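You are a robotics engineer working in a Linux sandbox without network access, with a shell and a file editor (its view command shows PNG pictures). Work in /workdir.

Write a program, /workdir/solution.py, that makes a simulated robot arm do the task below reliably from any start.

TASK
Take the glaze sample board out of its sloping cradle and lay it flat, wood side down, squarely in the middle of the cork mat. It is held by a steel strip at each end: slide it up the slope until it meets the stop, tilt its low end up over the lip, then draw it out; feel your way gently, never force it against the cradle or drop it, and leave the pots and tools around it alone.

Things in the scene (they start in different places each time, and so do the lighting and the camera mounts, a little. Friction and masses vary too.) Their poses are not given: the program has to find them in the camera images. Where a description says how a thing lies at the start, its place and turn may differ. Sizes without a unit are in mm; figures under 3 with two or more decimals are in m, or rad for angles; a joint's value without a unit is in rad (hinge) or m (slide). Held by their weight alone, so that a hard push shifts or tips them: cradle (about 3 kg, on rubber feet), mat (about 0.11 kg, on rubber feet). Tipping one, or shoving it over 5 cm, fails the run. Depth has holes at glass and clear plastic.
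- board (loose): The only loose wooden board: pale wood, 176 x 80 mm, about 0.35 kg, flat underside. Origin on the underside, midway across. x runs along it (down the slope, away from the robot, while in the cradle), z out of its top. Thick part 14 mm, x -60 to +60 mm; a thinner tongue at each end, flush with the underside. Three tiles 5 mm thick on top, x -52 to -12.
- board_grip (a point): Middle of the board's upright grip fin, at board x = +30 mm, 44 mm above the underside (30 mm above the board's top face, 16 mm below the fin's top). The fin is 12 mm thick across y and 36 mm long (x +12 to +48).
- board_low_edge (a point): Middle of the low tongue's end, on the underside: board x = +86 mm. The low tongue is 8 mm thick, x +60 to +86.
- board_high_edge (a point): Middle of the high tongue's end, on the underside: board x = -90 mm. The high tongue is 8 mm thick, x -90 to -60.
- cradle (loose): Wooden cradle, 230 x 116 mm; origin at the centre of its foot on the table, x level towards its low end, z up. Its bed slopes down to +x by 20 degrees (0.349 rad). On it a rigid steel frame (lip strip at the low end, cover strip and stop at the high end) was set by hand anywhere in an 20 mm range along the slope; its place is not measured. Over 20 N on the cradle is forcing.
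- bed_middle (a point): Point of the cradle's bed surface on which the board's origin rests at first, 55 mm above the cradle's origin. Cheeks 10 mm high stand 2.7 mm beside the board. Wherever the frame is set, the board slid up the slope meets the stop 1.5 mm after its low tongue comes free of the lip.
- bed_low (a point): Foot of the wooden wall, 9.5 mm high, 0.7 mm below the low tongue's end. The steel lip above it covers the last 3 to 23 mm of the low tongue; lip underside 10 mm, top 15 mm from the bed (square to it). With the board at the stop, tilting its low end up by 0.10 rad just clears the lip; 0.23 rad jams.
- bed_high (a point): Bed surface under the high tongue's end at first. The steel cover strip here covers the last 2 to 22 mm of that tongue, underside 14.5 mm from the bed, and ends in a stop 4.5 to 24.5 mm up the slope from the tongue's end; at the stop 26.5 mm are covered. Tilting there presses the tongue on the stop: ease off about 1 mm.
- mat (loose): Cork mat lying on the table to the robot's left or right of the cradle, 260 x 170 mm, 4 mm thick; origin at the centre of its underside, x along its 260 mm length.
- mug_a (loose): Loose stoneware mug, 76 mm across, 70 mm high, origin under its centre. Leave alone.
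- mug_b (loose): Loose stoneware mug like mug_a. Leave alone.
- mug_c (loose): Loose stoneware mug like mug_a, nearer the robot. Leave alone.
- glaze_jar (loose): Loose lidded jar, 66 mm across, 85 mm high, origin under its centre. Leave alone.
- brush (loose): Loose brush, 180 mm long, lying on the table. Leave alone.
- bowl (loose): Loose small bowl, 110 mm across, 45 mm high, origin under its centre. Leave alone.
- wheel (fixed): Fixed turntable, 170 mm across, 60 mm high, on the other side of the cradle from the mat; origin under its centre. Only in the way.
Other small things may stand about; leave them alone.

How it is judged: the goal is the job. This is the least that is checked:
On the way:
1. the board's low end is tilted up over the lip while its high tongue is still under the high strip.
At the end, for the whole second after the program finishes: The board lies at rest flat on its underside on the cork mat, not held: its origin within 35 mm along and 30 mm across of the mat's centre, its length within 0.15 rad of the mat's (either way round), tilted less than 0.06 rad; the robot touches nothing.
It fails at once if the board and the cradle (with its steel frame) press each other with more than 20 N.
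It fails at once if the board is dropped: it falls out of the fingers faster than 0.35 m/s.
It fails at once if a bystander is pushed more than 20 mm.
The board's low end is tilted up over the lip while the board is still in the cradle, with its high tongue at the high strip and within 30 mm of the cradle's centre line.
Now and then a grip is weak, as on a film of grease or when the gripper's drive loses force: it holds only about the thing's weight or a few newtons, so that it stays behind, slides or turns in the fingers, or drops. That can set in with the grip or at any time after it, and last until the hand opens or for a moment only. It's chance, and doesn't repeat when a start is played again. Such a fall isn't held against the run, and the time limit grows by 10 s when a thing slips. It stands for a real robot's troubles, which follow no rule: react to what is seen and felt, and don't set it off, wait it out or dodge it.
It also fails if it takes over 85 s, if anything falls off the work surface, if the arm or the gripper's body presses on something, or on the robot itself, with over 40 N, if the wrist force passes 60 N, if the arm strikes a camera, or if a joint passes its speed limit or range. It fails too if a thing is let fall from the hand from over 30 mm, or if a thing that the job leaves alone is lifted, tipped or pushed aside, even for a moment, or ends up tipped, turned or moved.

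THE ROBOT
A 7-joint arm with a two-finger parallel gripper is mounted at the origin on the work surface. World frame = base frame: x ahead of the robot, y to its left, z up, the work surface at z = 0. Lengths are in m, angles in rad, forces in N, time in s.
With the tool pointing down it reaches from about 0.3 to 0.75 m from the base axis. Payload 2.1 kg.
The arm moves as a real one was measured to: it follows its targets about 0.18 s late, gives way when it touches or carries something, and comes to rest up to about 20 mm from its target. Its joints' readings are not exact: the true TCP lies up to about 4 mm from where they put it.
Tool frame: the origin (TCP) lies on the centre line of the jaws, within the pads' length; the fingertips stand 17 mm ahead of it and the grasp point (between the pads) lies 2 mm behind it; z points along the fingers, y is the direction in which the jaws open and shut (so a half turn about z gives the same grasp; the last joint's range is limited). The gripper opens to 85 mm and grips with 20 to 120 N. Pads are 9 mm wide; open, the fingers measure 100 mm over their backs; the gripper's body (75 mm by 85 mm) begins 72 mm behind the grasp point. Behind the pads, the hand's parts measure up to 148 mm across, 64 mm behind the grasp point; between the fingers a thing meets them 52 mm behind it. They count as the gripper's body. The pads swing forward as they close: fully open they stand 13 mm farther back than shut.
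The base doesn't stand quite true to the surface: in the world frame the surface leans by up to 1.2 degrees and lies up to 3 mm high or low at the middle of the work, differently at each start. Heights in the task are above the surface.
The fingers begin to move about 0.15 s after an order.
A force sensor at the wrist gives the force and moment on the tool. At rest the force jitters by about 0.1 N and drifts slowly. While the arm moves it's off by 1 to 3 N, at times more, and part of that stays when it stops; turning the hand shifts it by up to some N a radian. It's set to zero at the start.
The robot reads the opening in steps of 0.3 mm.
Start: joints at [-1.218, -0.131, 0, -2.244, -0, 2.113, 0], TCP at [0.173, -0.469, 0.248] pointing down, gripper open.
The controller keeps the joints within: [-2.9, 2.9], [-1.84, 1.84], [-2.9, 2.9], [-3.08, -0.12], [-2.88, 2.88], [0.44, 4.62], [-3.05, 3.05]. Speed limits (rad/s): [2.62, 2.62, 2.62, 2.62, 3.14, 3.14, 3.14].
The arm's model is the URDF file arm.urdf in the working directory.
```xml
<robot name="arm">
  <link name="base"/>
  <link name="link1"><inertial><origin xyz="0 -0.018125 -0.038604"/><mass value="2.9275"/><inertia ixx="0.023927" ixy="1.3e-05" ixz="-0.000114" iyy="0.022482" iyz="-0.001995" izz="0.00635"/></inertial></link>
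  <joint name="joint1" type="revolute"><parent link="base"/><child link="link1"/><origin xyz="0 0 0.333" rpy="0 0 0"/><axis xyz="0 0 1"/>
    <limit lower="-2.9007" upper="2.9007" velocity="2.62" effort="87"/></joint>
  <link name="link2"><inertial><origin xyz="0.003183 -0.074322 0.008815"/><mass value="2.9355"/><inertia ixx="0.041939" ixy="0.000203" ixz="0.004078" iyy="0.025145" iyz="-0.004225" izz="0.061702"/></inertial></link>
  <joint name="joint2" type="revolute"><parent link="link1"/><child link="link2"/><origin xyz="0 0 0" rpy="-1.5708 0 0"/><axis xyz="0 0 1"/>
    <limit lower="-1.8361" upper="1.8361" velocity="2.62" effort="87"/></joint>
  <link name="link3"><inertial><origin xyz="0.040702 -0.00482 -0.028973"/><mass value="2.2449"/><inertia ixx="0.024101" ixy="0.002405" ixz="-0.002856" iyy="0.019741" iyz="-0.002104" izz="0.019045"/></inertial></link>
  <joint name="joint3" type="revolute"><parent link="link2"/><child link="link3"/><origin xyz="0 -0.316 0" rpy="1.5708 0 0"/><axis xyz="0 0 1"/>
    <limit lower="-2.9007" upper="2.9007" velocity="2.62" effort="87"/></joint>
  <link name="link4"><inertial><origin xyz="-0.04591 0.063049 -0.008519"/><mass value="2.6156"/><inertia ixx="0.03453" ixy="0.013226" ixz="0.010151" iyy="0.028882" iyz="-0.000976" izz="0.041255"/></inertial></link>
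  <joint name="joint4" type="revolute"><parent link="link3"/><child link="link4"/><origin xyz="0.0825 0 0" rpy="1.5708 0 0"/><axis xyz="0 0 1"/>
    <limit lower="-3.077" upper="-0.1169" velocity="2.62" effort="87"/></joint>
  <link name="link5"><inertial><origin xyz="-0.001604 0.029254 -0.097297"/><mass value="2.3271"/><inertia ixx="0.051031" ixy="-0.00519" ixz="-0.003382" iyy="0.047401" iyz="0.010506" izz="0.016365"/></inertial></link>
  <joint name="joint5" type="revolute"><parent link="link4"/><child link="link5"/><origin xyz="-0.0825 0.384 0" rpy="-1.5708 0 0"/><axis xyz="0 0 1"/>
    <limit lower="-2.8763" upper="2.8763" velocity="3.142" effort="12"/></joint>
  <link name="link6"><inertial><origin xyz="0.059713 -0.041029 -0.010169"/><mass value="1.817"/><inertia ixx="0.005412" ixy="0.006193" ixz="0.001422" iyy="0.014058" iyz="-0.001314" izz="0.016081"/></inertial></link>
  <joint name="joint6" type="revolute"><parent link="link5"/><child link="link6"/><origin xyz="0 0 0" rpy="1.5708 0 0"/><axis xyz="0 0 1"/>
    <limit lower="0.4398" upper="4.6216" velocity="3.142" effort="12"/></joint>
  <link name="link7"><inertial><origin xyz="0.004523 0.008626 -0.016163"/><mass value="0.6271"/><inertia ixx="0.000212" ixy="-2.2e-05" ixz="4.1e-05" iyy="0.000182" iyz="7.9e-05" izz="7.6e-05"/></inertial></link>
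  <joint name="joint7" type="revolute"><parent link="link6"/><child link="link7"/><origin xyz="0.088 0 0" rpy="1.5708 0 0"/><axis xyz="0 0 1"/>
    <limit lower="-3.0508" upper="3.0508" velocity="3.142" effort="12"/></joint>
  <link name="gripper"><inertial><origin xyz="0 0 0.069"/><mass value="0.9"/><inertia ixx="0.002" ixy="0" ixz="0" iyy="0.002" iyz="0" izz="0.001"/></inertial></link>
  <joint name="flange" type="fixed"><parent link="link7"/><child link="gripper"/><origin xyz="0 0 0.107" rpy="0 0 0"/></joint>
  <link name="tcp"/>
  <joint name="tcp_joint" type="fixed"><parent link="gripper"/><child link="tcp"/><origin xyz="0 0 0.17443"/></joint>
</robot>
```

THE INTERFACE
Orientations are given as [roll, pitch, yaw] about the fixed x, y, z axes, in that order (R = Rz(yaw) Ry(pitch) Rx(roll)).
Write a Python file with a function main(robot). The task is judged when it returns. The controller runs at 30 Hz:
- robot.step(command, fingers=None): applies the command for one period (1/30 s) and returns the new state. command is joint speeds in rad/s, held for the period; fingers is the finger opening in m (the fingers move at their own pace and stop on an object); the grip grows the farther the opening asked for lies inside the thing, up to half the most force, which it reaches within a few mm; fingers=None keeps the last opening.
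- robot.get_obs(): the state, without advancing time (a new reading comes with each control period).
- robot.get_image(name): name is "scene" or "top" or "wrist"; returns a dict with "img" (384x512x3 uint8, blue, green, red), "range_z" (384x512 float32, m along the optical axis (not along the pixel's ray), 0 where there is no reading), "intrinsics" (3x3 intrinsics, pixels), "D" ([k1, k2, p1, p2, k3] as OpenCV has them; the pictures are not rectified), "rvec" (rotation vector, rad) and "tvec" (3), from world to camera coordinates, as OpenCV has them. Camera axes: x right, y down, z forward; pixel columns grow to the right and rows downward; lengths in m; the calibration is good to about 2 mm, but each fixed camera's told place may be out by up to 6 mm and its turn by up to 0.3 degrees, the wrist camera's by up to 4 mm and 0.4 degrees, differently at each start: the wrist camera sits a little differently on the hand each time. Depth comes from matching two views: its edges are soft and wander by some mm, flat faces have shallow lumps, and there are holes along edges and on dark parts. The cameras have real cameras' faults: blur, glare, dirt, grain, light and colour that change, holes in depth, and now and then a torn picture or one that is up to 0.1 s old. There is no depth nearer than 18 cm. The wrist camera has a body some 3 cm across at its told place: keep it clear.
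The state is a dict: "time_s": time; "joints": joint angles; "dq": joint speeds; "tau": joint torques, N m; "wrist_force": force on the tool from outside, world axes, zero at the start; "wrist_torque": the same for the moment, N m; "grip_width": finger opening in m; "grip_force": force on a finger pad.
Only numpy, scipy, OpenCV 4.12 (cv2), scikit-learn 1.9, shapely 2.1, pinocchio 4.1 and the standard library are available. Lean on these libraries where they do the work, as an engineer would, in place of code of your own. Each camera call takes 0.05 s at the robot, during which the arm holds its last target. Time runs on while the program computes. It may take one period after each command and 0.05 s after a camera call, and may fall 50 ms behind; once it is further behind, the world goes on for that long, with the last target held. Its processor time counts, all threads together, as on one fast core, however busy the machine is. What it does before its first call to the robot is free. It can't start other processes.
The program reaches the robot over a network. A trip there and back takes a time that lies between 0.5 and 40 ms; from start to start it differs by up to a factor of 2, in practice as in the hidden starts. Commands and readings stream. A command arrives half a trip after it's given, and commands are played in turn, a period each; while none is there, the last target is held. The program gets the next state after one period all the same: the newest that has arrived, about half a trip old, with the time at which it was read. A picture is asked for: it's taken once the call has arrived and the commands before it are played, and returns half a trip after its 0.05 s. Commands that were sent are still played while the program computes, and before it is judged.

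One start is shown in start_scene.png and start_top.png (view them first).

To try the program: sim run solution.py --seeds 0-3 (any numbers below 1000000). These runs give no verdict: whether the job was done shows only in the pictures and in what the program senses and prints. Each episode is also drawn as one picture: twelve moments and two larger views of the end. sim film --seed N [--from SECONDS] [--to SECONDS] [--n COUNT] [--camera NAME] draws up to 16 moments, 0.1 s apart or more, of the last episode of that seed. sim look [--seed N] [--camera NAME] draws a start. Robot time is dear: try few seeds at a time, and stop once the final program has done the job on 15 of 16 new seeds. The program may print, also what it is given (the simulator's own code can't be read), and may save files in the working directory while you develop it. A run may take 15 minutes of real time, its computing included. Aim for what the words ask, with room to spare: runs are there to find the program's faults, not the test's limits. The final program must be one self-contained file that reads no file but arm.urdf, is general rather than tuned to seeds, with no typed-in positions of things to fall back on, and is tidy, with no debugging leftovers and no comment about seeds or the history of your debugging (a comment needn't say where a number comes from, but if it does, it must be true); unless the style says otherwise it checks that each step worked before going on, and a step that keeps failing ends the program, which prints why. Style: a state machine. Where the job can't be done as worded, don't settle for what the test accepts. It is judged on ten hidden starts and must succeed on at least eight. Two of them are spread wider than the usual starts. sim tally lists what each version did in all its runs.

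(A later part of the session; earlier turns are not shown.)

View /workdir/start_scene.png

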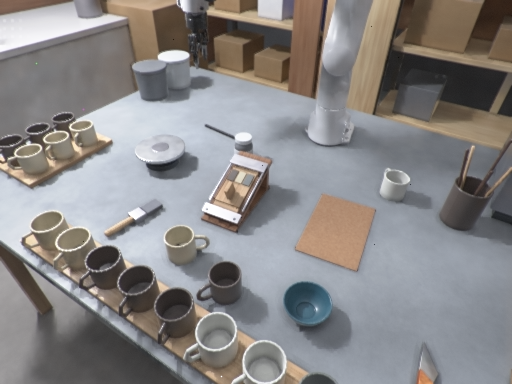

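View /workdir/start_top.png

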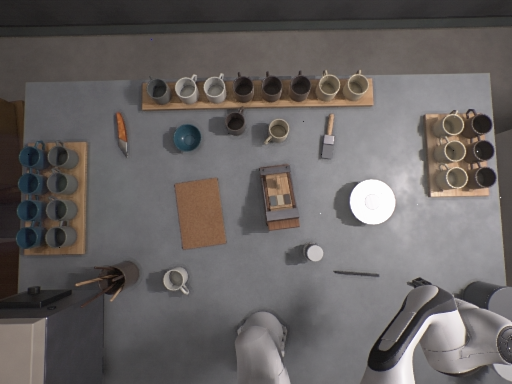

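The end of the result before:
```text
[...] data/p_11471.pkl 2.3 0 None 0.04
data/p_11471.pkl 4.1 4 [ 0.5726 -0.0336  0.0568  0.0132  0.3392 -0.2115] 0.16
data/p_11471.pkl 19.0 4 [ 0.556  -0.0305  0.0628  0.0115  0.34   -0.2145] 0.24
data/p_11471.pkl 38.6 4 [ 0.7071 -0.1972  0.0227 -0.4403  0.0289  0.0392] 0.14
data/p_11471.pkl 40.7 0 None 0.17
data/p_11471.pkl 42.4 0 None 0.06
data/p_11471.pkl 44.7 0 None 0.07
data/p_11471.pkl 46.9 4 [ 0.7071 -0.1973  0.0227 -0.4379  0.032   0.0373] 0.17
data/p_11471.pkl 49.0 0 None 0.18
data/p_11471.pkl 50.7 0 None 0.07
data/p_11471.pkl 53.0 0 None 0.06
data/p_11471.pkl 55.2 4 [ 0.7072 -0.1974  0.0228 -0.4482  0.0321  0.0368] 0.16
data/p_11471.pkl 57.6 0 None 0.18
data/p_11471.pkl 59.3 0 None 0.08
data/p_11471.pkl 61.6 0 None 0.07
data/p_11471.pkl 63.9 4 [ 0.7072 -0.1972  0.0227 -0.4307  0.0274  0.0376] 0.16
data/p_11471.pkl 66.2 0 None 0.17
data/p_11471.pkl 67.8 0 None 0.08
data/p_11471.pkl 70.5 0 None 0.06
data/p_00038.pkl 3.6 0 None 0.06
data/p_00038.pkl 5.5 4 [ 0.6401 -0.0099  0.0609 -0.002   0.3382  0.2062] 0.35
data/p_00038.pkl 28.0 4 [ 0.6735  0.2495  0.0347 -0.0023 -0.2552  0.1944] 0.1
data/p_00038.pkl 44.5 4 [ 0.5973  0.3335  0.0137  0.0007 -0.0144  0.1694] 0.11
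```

```bash
cd /workdir; sed -n '1,85p;255,300p' solution.py; sed -n '/^class Arm/,$p' solution.py | head -330; awk 'length>120{print FILENAME": "FNR}' solution.py
```

```bash
cd /workdir; sed -n '/    # States/,$p' solution.py
```

```text
"""Take the glaze sample board out of its cradle and lay it on the cork mat.

A state machine. The top camera finds cradle and mat roughly, the wrist camera measures
them closely, and the board is moved through the cradle by feel. Poses are pin.SE3, in the
world frame unless said otherwise; units are m, rad, N and s.
"""
from collections import Counter, deque
from contextlib import suppress
from itertools import product

import cv2
import numpy as np
import pinocchio as pin
from scipy import ndimage
from scipy.optimize import least_squares
from scipy.spatial import KDTree
from sklearn.cluster import DBSCAN

DT = 1 / 30

# The board, in its own frame.
HIGH_END, LOW_END, HALF_WIDTH = -0.090, 0.086, 0.040
THICK_HALF, TONGUE_TOP, BOARD_TOP, TILE_TOP, FIN_TOP = 0.060, 0.008, 0.014, 0.019, 0.060
TILE_X, TILE_PITCH, TILE_HALF = (-0.052, -0.012), 0.026, 0.011
GRIP_POINT = np.array([0.030, 0.0, 0.044])
FIN_THICKNESS = 0.012
BOARD_WEIGHT, BOARD_COM = 3.4, np.array([-0.002, 0.0, 0.010])

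# The cradle, the mat and the pots.
SLOPE, BED_HEIGHT = 0.349, 0.055
COVER_DEPTH, COVER_TOP = 0.0265, 0.0195
TILT = 0.155
MAT_SIZE, MAT_THICKNESS = (0.260, 0.170), 0.004
POT_HEIGHT = 0.085

# The hand.
OPENING, WIDE_OPEN = 0.036, 0.085
HOVER_FLOOR = 0.17  # the empty hand travels no lower than this
LEVER = 0.25  # weighs a turn against a shift


class Trouble(Exception):
    """A step did not work; the message says why."""


class Lost(Trouble):
    """The board has left the fingers."""


def pose(xyz=(0, 0, 0), rpy=(0, 0, 0)):
    return pin.SE3(pin.rpy.rpyToMatrix(*map(float, rpy)), np.array(xyz, float))


def rpy_of(frame):
    return pin.rpy.matrixToRpy(frame.rotation)


def coordinates(frame):
    return np.r_[frame.translation, rpy_of(frame)]


def to_local(frame, points):
    return (points - frame.translation) @ frame.rotation


def to_world(frame, points):
    return points @ frame.rotation.T + frame.translation


def frame_on(origin, normal, along):
    """The frame with z along normal and x as near to along as it can be."""
    z = normal / np.linalg.norm(normal)
    y = np.cross(z, along)
    y /= np.linalg.norm(y)
    return pin.SE3(np.column_stack([np.cross(y, z), y, z]), np.array(origin, float))


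def gap(a, b):
    """Shift and turn from pose a to pose b, both as lengths."""
    return np.r_[b.translation - a.translation, LEVER * pin.log3(b.rotation @ a.rotation.T)]


# ---------------------------------------------------------------- seeing

class View:
    return mat if share > 0.55 else None


class BoardFinder:
    """Finds the board in a point cloud: guesses from its fin, then fits its top's relief."""

    CELL, FLOOR = 0.0005, 0.0105

    def __init__(self):
        x, y = (np.indices((321, 201)) - np.array([160, 100])[:, None, None]) * self.CELL
        relief = np.where((np.abs(x) < THICK_HALF) & (np.abs(y) < HALF_WIDTH), BOARD_TOP, self.FLOOR)
        across = np.abs(np.abs(np.abs(y) - TILE_PITCH / 2) - TILE_PITCH / 2)
        relief[(x > TILE_X[0]) & (x < TILE_X[1]) & (across < TILE_HALF)] = TILE_TOP
        self.reliefs = [ndimage.gaussian_filter(relief, sigma) for sigma in (5, 2)]
        self.random = np.random.default_rng(0)

    def planes(self, points):
        """The largest planes that face more or less upward."""
        rest = points[::max(1, len(points) // 6000)]
        for _ in range(8):
            if len(rest) < 150:
                return
            patches = rest[KDTree(rest).query(self.random.choice(rest, 150), 50)[1]]
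            centres = patches.mean(1)
            patches -= centres[:, None]
            normals = np.linalg.eigh(patches.transpose(0, 2, 1) @ patches)[1][..., 0]
            close = np.abs(rest @ normals.T - np.sum(normals * centres, 1)) < 0.002
            best = np.argmax(close.sum(0) * (np.abs(normals[:, 2]) > 0.6))
            if close[:, best].sum() < 30:
                return
            yield fit_plane(rest[close[:, best]], (0.002,))
            rest = rest[np.abs((rest - centres[best]) @ normals[best]) > 0.003]

    def guesses(self, points):
        """Board poses suggested by whatever looks like the fin's top."""
        for (centre, normal), level in product(self.planes(points), (FIN_TOP - BOARD_TOP - 0.002, FIN_TOP)):
            raised = points[np.abs((points - centre) @ normal - level) < 0.007]
            if len(raised) < 40:
                continue
            labels = DBSCAN(eps=0.004, min_samples=8).fit_predict(raised)
            for label in range(labels.max() + 1):
                patch = raised[labels == label]
                patch = patch[patch @ normal > np.percentile(patch @ normal, 80) - 0.003]
                if len(patch) < 40:
                    continue
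                variances, axes = np.linalg.eigh(np.cov(patch.T))
class Arm:
    """Kinematics, and a servo that takes out the soft arm's friction and sag."""

    LOWER = np.array([-2.9, -1.84, -2.9, -3.08, -2.88, 0.44, -3.05]) + 0.1
    UPPER = np.array([2.9, 1.84, 2.9, -0.45, 2.88, 4.62, 3.05]) - 0.1
    JOINT_STIFFNESS = np.array([40, 30, 50, 25, 35, 25, 10.0])
    FLANGE_STIFFNESS = np.array([400, 400, 400, 15, 15, 15.0])
    FRICTION = 0.85 * np.array([0.75, 1.2, 0.6, 1.0, 0.85, 0.45, 0.45])
    MAX_SPEED = 1.5

    def __init__(self, robot):
        self.robot = robot
        self.model = pin.buildModelFromUrdf("arm.urdf")
        self.data = self.model.createData()
        self.tcp_id, self.flange_id, self.sensor_id = map(self.model.getFrameId, ("tcp", "gripper", "link7"))
        self.state = robot.get_obs()
        self.wanted = self.target = self.expected = np.array(self.state["joints"])
        self.underway = deque([self.wanted] * 2)
        self.integral = np.zeros(7)
        self.velocity = np.zeros(6)
        self.readings = deque(maxlen=8)
        self.zero = np.zeros(6)

    def frame(self, joints, frame_id):
        pin.framesForwardKinematics(self.model, self.data, joints)
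        return self.data.oMf[frame_id].copy()

    def jacobian(self, joints, frame_id):
        return pin.computeFrameJacobian(self.model, self.data, joints, frame_id, pin.LOCAL_WORLD_ALIGNED)

    @property
    def tcp(self):
        return self.frame(self.state["joints"], self.tcp_id)

    @property
    def wanted_tcp(self):
        return self.frame(self.wanted, self.tcp_id)

    def solve(self, tcp):
        """Joints for a tool pose, with the elbow upright; None if it is out of reach."""
        joints = self.wanted
        for _ in range(60):
            now = self.frame(joints, self.tcp_id)
            error = np.r_[tcp.translation - now.translation, pin.log3(tcp.rotation @ now.rotation.T), -joints[2]]
            if np.abs(error).max() < 1e-6:
                return joints
            jacobian = np.vstack([self.jacobian(joints, self.tcp_id), np.eye(7)[2]])
            change = np.linalg.solve(jacobian.T @ jacobian + 1e-5 * np.eye(7), jacobian.T @ error)
            joints = np.clip(joints + change * min(1, 0.2 / np.abs(change).max()), self.LOWER, self.UPPER)
        return None

    def joints_for(self, tcp):
        joints = self.solve(tcp)
        if joints is None:
            raise Trouble("a pose is out of reach")
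        return joints

    def step(self, joints, fingers=None):
        """One control period towards the wanted joints."""
        measured = self.state["joints"]
        speed, self.wanted = (joints - self.wanted) / DT, joints
        error = np.clip(self.expected - measured, -0.03, 0.03)
        if np.abs(speed).max() < 0.25:
            self.integral = np.clip(self.integral + 1.5 * DT * np.clip(error, -0.01, 0.01), -0.06, 0.06)
        jacobian = self.jacobian(measured, self.flange_id)
        stiffness = np.diag(self.JOINT_STIFFNESS) + jacobian.T * self.FLANGE_STIFFNESS @ jacobian
        friction = self.FRICTION * np.clip(np.clip(speed / 0.004, -1, 1) + error / 0.004, -1, 1)
        target = joints + 0.35 * error + self.integral + np.linalg.solve(stiffness, friction)
        command = np.clip((target - self.target) / DT, -self.MAX_SPEED, self.MAX_SPEED)
        self.target = self.target + command * DT
        before, self.state = self.state["time_s"], self.robot.step(command, fingers)
        for _ in range(int(np.clip(round((self.state["time_s"] - before) / DT), 1, 30))):
            self.underway.append(joints)
            self.expected = self.expected + 0.24 * (self.underway.popleft() - self.expected)
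        self.readings.append(np.r_[self.state["wrist_force"], self.state["wrist_torque"]])

    def wait(self, duration, fingers=None):
        self.velocity = np.zeros(6)
        for _ in range(round(duration / DT)):
            self.step(self.wanted, fingers)

    def settle(self):
        """Wait, but not for ever, until the tool has caught up with its wanted pose."""
        self.wait(0.3)
        for _ in range(45):
            if np.linalg.norm(gap(self.tcp, self.wanted_tcp)) < 0.001:
                break
            self.wait(DT)

    def swing(self, joints, fingers=None):
        """A free move, straight in joint space."""
        start = self.wanted
        for s in np.linspace(0, 1, round((0.6 + np.abs(joints - start).max() / 0.75) / DT)):
            self.step(start + s * s * (3 - 2 * s) * (joints - start), fingers)
        self.wait(0.5)

    def steer(self, tcp, speed, fingers=None):
        """One period of a smooth move towards a tool pose; returns the distance left."""
        now = self.wanted_tcp
        way = gap(now, tcp)
        distance = np.linalg.norm(way)
        self.velocity += 0.3 * (way * min(3.5, speed / (distance + 1e-9)) - self.velocity)
        shift, turn = np.split(self.velocity * DT, 2)
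        self.step(self.joints_for(pin.SE3(pin.exp3(turn / LEVER) @ now.rotation, now.translation + shift)), fingers)
        return distance

    def glide(self, tcp, speed, tolerance, check=None, fingers=None):
        """A straight move to within tolerance of a tool pose; check() is called each period."""
        self.joints_for(tcp)
        while self.steer(tcp, speed, fingers) > tolerance:
            if check:
                check()

    def tare(self):
        self.zero = np.mean(self.readings, 0)

    def wrench(self, point):
        """Force on the tool since the last tare, and its moment about a point."""
        force, moment = np.split(np.mean(list(self.readings)[-3:], 0) - self.zero, 2)
        sensor = self.frame(self.state["joints"], self.sensor_id).translation
        return np.r_[force, moment + np.cross(sensor - point, force)]

    @property
    def force(self):
        return self.wrench(np.zeros(3))[:3]


# ---------------------------------------------------------------- the job

class Job:
    """Each state is a method that does one step, checks it, and returns the next state.

    In the cradle the board is steered by its high edge: `aim` is that edge's wanted
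    (x, y, z, roll, pitch, yaw) in the bed's frame. Tilting up is a negative pitch.
    """

    ATTEMPTS = 4
    EDGE = pose([HIGH_END, 0, 0])
    GRASP = pose(GRIP_POINT, [0, -SLOPE, 0]) * pose([0, 0, -0.002], [np.pi, 0, 0])
    COMPLIANCE = np.array([0.002, 0.002, 0.0015, 0, 0.15, 0.08])

    def __init__(self, robot):
        self.robot = robot
        self.finder = BoardFinder()
        self.arm = Arm(robot)
        self.home = self.arm.wanted
        self.plan = self.mat = self.board = self.bed = self.stop = None
        self.gripped = self.watch = self.aim = None
        self.last_watched = 0.0

    def run(self):
        after_trouble = {
            self.survey: self.survey, self.look_at_mat: self.survey, self.look_at_cradle: self.survey,
            self.grip: self.let_go, self.slide: self.put_back, self.tilt: self.put_back,
            self.draw: self.put_back, self.lift: self.put_back, self.put_back: self.let_go,
            self.pick_up: self.let_go, self.carry: self.carry, self.lower: self.lower,
            self.lay_down: self.let_go, self.let_go: self.let_go, self.inspect: self.inspect,
        }
        failures = Counter()
        state = self.survey
        while state:
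            print(f"{self.arm.state['time_s']:5.1f} s  {state.__name__}")
            try:
                state = state()
            except Trouble as trouble:
                print(f"{state.__name__} failed: {trouble}")
                failures[state] += 1
                if failures[state] >= self.ATTEMPTS:
                    print(f"giving up: {state.__name__} failed {self.ATTEMPTS} times")
                    if after_trouble[state] == self.put_back:
                        with suppress(Trouble):
                            self.put_back()
                            self.let_go()
                    return
                state = self.let_go if isinstance(trouble, Lost) else after_trouble[state]
        print("done: the board lies in the middle of the mat")

    # Looking

    def view(self, name="wrist"):
        return View(self.robot.get_image(name))

    def hover(self, point, yaw, height):
        """Bring the wrist camera over a point, leaning the hand if need be; False if out of reach."""
        for lean in (0.0, 0.15, 0.3, 0.45):
            tcp = pose(point, [0, 0, yaw]) * pose(rpy=[0, -lean, 0]) * pose([0.05, 0.02, height], [np.pi, 0, 0])
            tcp.translation[2] = max(tcp.translation[2], HOVER_FLOOR)
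            joints = self.arm.solve(tcp)
            if joints is not None and joints[3] < -0.9:
                self.arm.swing(joints, WIDE_OPEN)
                return True
        return False

    def measure(self, find):
        """The mean of two poses that find(view) gives and that agree, or None."""
        found = []
        for _ in range(4):
            new = find(self.view())
            if new is not None:
                for old in found:
                    if np.linalg.norm(gap(old, new)) < 0.004:
                        return pin.SE3.Interpolate(old, new, 0.5)
                found.append(new)
        return None

    def measure_board(self, rough):
        """The board's pose as seen from close above it, or None."""
        for _ in range(2):
            yaw = (rpy_of(rough)[2] + np.pi / 2) % np.pi - np.pi / 2
            if not self.hover(rough.translation, yaw, 0.125):
                return None
            board = self.measure(lambda view: self.finder.find(view, rough.translation, 0.17))
            if board is None or np.linalg.norm(board.translation - rough.translation) < 0.06:
                break
            rough = board
        return board

    def search_board(self):
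        """Look for a fallen board from higher up; it tends to swing outward as it falls."""
        ahead = pose([0.12, 0, 0])
        for place in (self.board * ahead, self.mat * ahead, self.bed * ahead, self.board):
            spot = place.translation * [1, 1, 0]
            if self.hover(spot, np.arctan2(spot[1], spot[0]) / 2, 0.24):
                view = self.view()
                for offset in ((0, 0, 0), (0, 0.12, 0), (0, -0.12, 0), (-0.12, 0, 0), (0.12, 0, 0)):
                    rough = self.finder.find(view, spot + offset, 0.16)
                    if rough is not None:
                        return self.measure_board(rough) or rough
        return None

    # Holding

    @property
    def hold(self):
        """The tool's pose in the board's frame."""
        return self.watch.motion(self.watch.slip).inverse() * self.gripped if self.watch.moved else self.gripped

    def slipped(self, period=0.35):
        """Whether the board has moved in the fingers, by a new picture once in a period."""
        if self.arm.state["grip_width"] < FIN_THICKNESS / 2:
            raise Lost("the board is no longer between the fingers")
        if self.arm.state["time_s"] - self.last_watched < period:
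            return False
        self.last_watched = self.arm.state["time_s"]
        for _ in range(2):
            recognised = self.watch.update(self.view())
            self.board = self.arm.tcp * self.hold.inverse()
            if recognised and not self.watch.moved:
                return False
        return True

    def check_grip(self):
        if self.slipped():
            raise Trouble("the board has slipped in the fingers")
        if self.arm.state["grip_force"] < 20:
            raise Trouble("the grip has gone weak")

    def check_free(self):
        if np.linalg.norm(self.arm.force) > 12:
            raise Trouble("something is in the way")

    def edge(self, tcp):
        """The high edge's coordinates in the bed's frame, with the tool at tcp."""
        return coordinates(self.bed.inverse() * tcp * self.gripped.inverse() * self.EDGE)

    def in_cradle(self, board):
        x, y, z, _, _, yaw = coordinates(self.bed.inverse() * board * self.EDGE)
        return -0.01 < x - self.stop < 0.09 and abs(y) < 0.02 and abs(z) < 0.012 and abs(yaw) < 0.2

    def contact(self):
        """The cradle's force on the board and its moment about the high edge, in the bed's axes."""
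        board = self.arm.tcp * self.gripped.inverse()
        edge = (board * self.EDGE).translation
        weight = np.array([0, 0, -BOARD_WEIGHT])
        wrench = self.arm.wrench(edge) - np.r_[weight, np.cross(to_world(board, BOARD_COM) - edge, weight)]
        return (wrench.reshape(2, 3) @ self.bed.rotation).ravel()

    def feel(self, speed, bands, fingers=None):
        """One period of moving the high edge, giving way where the contact leaves its band.

        Both arguments are dicts by axis; an axis without a band does not give way.
        """
        contact = self.contact()
        for i, axis in enumerate(("x", "y", "z", "roll", "pitch", "yaw")):
            excess = contact[i] - np.clip(contact[i], *bands.get(axis, (-np.inf, np.inf)))
            self.aim[i] += DT * (speed.get(axis, 0) + self.COMPLIANCE[i] * excess)
        tcp = self.bed * pose(self.aim[:3], self.aim[3:]) * self.EDGE.inverse() * self.gripped
        self.arm.step(self.arm.joints_for(tcp), fingers)
        return contact

    def feel_gently(self, speed, bands):
        """feel(), with an eye on the forces and on the grip."""
        contact = self.feel(speed, {"y": (-0.4, 0.4), **bands})
        if np.linalg.norm(contact[:3]) > 12 or abs(contact[4]) > 1.2:
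            raise Trouble("the board is caught in the cradle")
        self.check_grip()
        return contact

    def lowest_point(self, tcp):
        """Height of the held board's lower end over the mat, with the tool at tcp."""
        ends = np.array([[HIGH_END, 0, 0], [LOW_END, 0, 0]])
        return to_world(self.mat.inverse() * tcp * self.hold.inverse(), ends)[:, 2].min()

    def over_mat(self, clearance):
        """Tool pose that holds the board's lower end at a clearance over its place on the mat."""
        tcp = self.mat * self.gripped
        board = self.mat.inverse() * tcp * self.hold.inverse()
        end = np.array([HIGH_END if rpy_of(board)[1] < 0 else LOW_END, 0, 0])
        shift = end + [0, 0, clearance] - to_world(board, end)
        return pin.SE3(tcp.rotation, tcp.translation + self.mat.rotation @ shift)

    # States

    def survey(self):
        if np.abs(self.arm.wanted - self.home).max() > 0.01:
            self.arm.swing(self.home)
        view = self.view("top")
        self.plan = Plan(view)
        self.board, self.mat = self.plan.find_bed(), self.plan.find_mat(view)
        return self.look_at_mat

    def look_at_mat(self):
        if not self.hover(self.mat.translation, np.clip(rpy_of(self.mat)[2], -0.6, 0.6), 0.21):
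            raise Trouble("the mat is out of reach")
        mat = self.measure(lambda view: measure_mat(view, self.mat))
        if mat is None:
            raise Trouble("the mat's edges are not found")
        self.mat = mat
        return self.look_at_cradle

solution.py: 254
solution.py: 352
solution.py: 896
```

```text
    # States

    def survey(self):
        if np.abs(self.arm.wanted - self.home).max() > 0.01:
            self.arm.swing(self.home)
        view = self.view("top")
        self.plan = Plan(view)
        self.board, self.mat = self.plan.find_bed(), self.plan.find_mat(view)
        return self.look_at_mat

    def look_at_mat(self):
        if not self.hover(self.mat.translation, np.clip(rpy_of(self.mat)[2], -0.6, 0.6), 0.21):
            raise Trouble("the mat is out of reach")
        mat = self.measure(lambda view: measure_mat(view, self.mat))
        if mat is None:
            raise Trouble("the mat's edges are not found")
        self.mat = mat
        return self.look_at_cradle

    def look_at_cradle(self):
        board = self.measure_board(self.board)
        if board is None:
            raise Trouble("the board is not seen in the cradle")
        self.board = self.bed = board
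        self.stop = find_stop(np.vstack([self.view().points() for _ in range(2)]), board)
        return self.grip

    def grip(self):
        arm = self.arm
        tcp = self.board * self.GRASP
        arm.tare()
        arm.glide(tcp * pose([0, 0, -0.06]), 0.15, 0.004, self.check_free, OPENING)
        arm.glide(tcp, 0.06, 0.0005, self.check_free)
        arm.settle()
        if np.linalg.norm(gap(arm.tcp, tcp)) > 0.005:
            raise Trouble("the hand has not reached the fin")
        arm.tare()
        self.gripped = self.board.inverse() * arm.tcp
        for opening in np.r_[np.linspace(0.026, 0.009, 30), np.zeros(20)]:
            sideways = arm.force @ tcp.rotation[:, 1]
            give = 0.002 * DT * (sideways - np.clip(sideways, -0.4, 0.4))
            arm.step(arm.joints_for(arm.wanted_tcp * pose([0, give, 0])), opening)
        if abs(arm.state["grip_width"] - FIN_THICKNESS) > 0.004 or arm.state["grip_force"] < 20:
            raise Trouble("the fingers have no firm hold of the fin")
        self.watch = SlipWatch(self.view(), arm.tcp * self.gripped.inverse())
        self.aim = self.edge(arm.wanted_tcp)
        if not self.in_cradle(self.board):
            return self.pick_up
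        if self.aim[4] > -0.05:
            return self.slide
        return self.tilt if self.aim[0] < self.stop + COVER_DEPTH + 0.007 else self.lift

    def slide(self):
        """Up the slope until the stop pushes back, and square against it."""
        pressed = 0
        for _ in range(round(9 / DT)):
            bands = {"x": (-np.inf, 3.0), "z": (0.5, 3.0)}
            if pressed:
                bands["yaw"] = (-0.08, 0.08)
            contact = self.feel_gently({"x": -0.007}, bands)
            to_go = self.edge(self.arm.tcp)[0] - self.stop
            if to_go < -0.008:
                raise Trouble("no stop is felt where it was seen")
            pressed += contact[0] > 4.8 and to_go < 0.005
            if pressed > (12 if abs(contact[5]) < 0.13 else 45):
                return self.tilt
        raise Trouble("the board does not reach the stop")

    def tilt(self):
        """Raise the low end about the high edge, leaning on the stop until the lip is passed."""
        from_bed = self.aim[4] > -0.05
        for _ in range(round(6 / DT)):
            pitch = self.edge(self.arm.tcp)[4]
            if pitch < -TILT + 0.015 and self.aim[4] <= -TILT:
                return self.draw
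            speed = {"x": -0.004 * (from_bed and pitch > -0.08), "pitch": -0.06 * (self.aim[4] > -TILT)}
            self.feel_gently(speed, {"x": (-np.inf, 2.5), "z": (0.0, 2.5), "yaw": (-0.1, 0.1)})
        raise Trouble("the low end does not come up")

    def draw(self):
        """Down the slope, over the lip, until the high tongue is out from under its strip."""
        for _ in range(round(7 / DT)):
            if self.edge(self.arm.tcp)[0] > self.stop + COVER_DEPTH + 0.010:
                return self.lift
            self.feel_gently({"x": 0.015, "z": 0.0008}, {"x": (-2.5, np.inf), "z": (-1.5, 2.0)})
        raise Trouble("the board does not come out from under the strip")

    def lift(self):
        """Square to the bed, until the high edge is above the steel frame."""
        for _ in range(round(4 / DT)):
            if self.edge(self.arm.tcp)[2] > COVER_TOP + 0.005:
                return self.carry
            self.feel_gently({"z": 0.025}, {"z": (-3.0, np.inf)})
        raise Trouble("the board does not lift off the cradle")

    def put_back(self):
        """Lower the board until the cradle carries both its ends."""
        for _ in range(round(6 / DT)):
            x, _, z, _, pitch, _ = self.edge(self.arm.tcp)
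            aloft = z > 0.004
            speed = {"x": -0.004 * (x - self.stop < 0.004), "z": -0.025 if self.aim[2] > 0.002 else -0.002,
                     "pitch": 0.1 * (not aloft and self.aim[4] < 0)}
            contact = self.feel(speed, {"x": (-2, 2), "y": (-0.4, 0.4), "z": (-1, 4), "pitch": (-0.5, 0.5)})
            if contact[2] > 2.5 and contact[4] < -0.55 or not aloft and pitch > -0.01:
                break
        else:
            raise Trouble("the board is not felt to rest on the cradle")
        self.board = self.arm.tcp * self.hold.inverse()
        return self.let_go

    def pick_up(self):
        """Raise a board that lies outside the cradle a little, and see that it comes along."""
        def check():
            self.check_free()
            self.check_grip()

        arm = self.arm
        start = arm.wanted_tcp
        try:
            arm.glide(pose([0, 0, 0.025]) * start, 0.04, 0.004, check)
        except Trouble:
            arm.glide(start, 0.04, 0.001)
            raise
        return self.carry

    def carry(self):
        """Up over whatever stands on the way, then across to the mat."""
        arm = self.arm
        if self.board.rotation[:, 0] @ self.mat.rotation[:, 0] < 0:
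            self.mat = self.mat * pose(rpy=[0, 0, np.pi])
        height = self.plan.height_to_clear(self.board.translation, self.mat.translation, 0.13) + 0.02
        start = arm.wanted_tcp
        arm.velocity = np.zeros(6)
        arm.tare()
        for _ in range(round(12 / DT)):
            goal, now = self.over_mat(height), arm.wanted_tcp
            shortfall = height - self.lowest_point(now)
            if shortfall > 0.02:
                turned = goal.rotation if now.translation[2] > start.translation[2] + 0.02 else now.rotation
                goal = pin.SE3(turned, np.r_[now.translation[:2], max(goal.translation[2], now.translation[2] + shortfall)])
            if arm.steer(goal, 0.16) < 0.015:
                return self.lower
            self.slipped(0.5)
            self.check_free()
        raise Trouble("the mat is not reached")

    def lower(self):
        """Down to just over the mat."""
        arm = self.arm
        arm.tare()
        for _ in range(round(8 / DT)):
            near = self.lowest_point(arm.wanted_tcp) < 0.06
            if arm.steer(self.over_mat(0.014), 0.06 if near else 0.12) < 0.002 or arm.force[2] > 5:
                return self.lay_down
            self.slipped(0.5)
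        raise Trouble("the board does not get down to the mat")

    def lay_down(self):
        """Touch down, roll a board that hangs askew flat about its lower end, and press lightly."""
        arm = self.arm
        arm.wait(0.4)
        arm.tare()
        self.slipped(0)
        board = self.mat.inverse() * arm.wanted_tcp * self.hold.inverse()
        askew = slant = rpy_of(board)[1]
        if abs(askew) < 0.04:
            askew = slant = 0.0
        end = np.array([HIGH_END if askew < 0 else LOW_END, 0, 0])
        place, grip_from_end = to_world(board, end), self.mat.inverse() * arm.wanted_tcp
        grip_from_end.translation -= place
        firm = 10.0 if askew else 5.0
        touched = False
        for _ in range(round(12 / DT)):
            along, _, up = arm.force @ self.mat.rotation
            if up > firm and slant == 0:
                self.board = self.mat
                return self.let_go
            touched = touched or up > 1.5 or place[2] < -0.006
            if touched:
                slant -= np.clip(slant, -0.3 * DT, 0.3 * DT)
            sink = 0.012 if slant == 0 or not touched else 0.002 * np.clip(3 - max(up - 5, 0), -10, 1)
            place += DT * np.array([0.002 * (along - np.clip(along, -2, 2)), 0, -sink])
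            rolled = pose(place, [0, slant - askew, 0]) * grip_from_end
            if self.mat.inverse().act(arm.tcp.translation)[2] < GRIP_POINT[2] - 0.018:
                break
            hand = pose(rpy=[0, np.clip(slant - askew, -0.2, 0.3), 0]).rotation @ grip_from_end.rotation
            arm.step(arm.joints_for(self.mat * pin.SE3(hand, rolled.translation)))
        self.board = self.mat
        raise Trouble("the mat is not felt under the board")

    def let_go(self):
        arm = self.arm
        for opening in np.linspace(0.009, 0.018, 12):
            arm.step(arm.wanted, max(opening, arm.state["grip_width"] - 0.001))
        arm.wait(0.5, OPENING)
        if arm.state["grip_width"] < 0.025:
            raise Trouble("the fingers do not open")
        clear = arm.wanted_tcp * pose([0, 0, -0.05])
        arm.glide(clear, 0.1, 0.01)
        clear.translation[2] = max(clear.translation[2], HOVER_FLOOR)
        arm.glide(clear, 0.2, 0.005)
        return self.inspect

    def inspect(self):
        """See where the board has come to lie: finish, or take it up again."""
        board = self.measure_board(self.board)
        if board is None:
            board = self.search_board()
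        if board is None:
            raise Trouble("the board is not seen lying with its fin up")
        self.board = board
        if np.linalg.norm(board.translation - self.mat.translation) < 0.05:
            self.mat = self.measure(lambda view: snap_mat(view, self.mat)) or self.mat
        x, y, z, roll, pitch, yaw = coordinates(self.mat.inverse() * board)
        print(f"board from the mat's middle: {1e3 * x:.0f}, {1e3 * y:.0f}, {1e3 * z:.0f} mm, "
              f"turned {np.arcsin(np.sin(yaw)):.3f} rad, tilted {np.hypot(roll, pitch):.3f} rad")
        if np.hypot(x, y) < 0.015 and abs(z) < 0.008 and abs(np.sin(yaw)) < 0.07 and np.hypot(roll, pitch) < 0.04:
            return None
        return self.grip


def main(robot):
    Job(robot).run()
```

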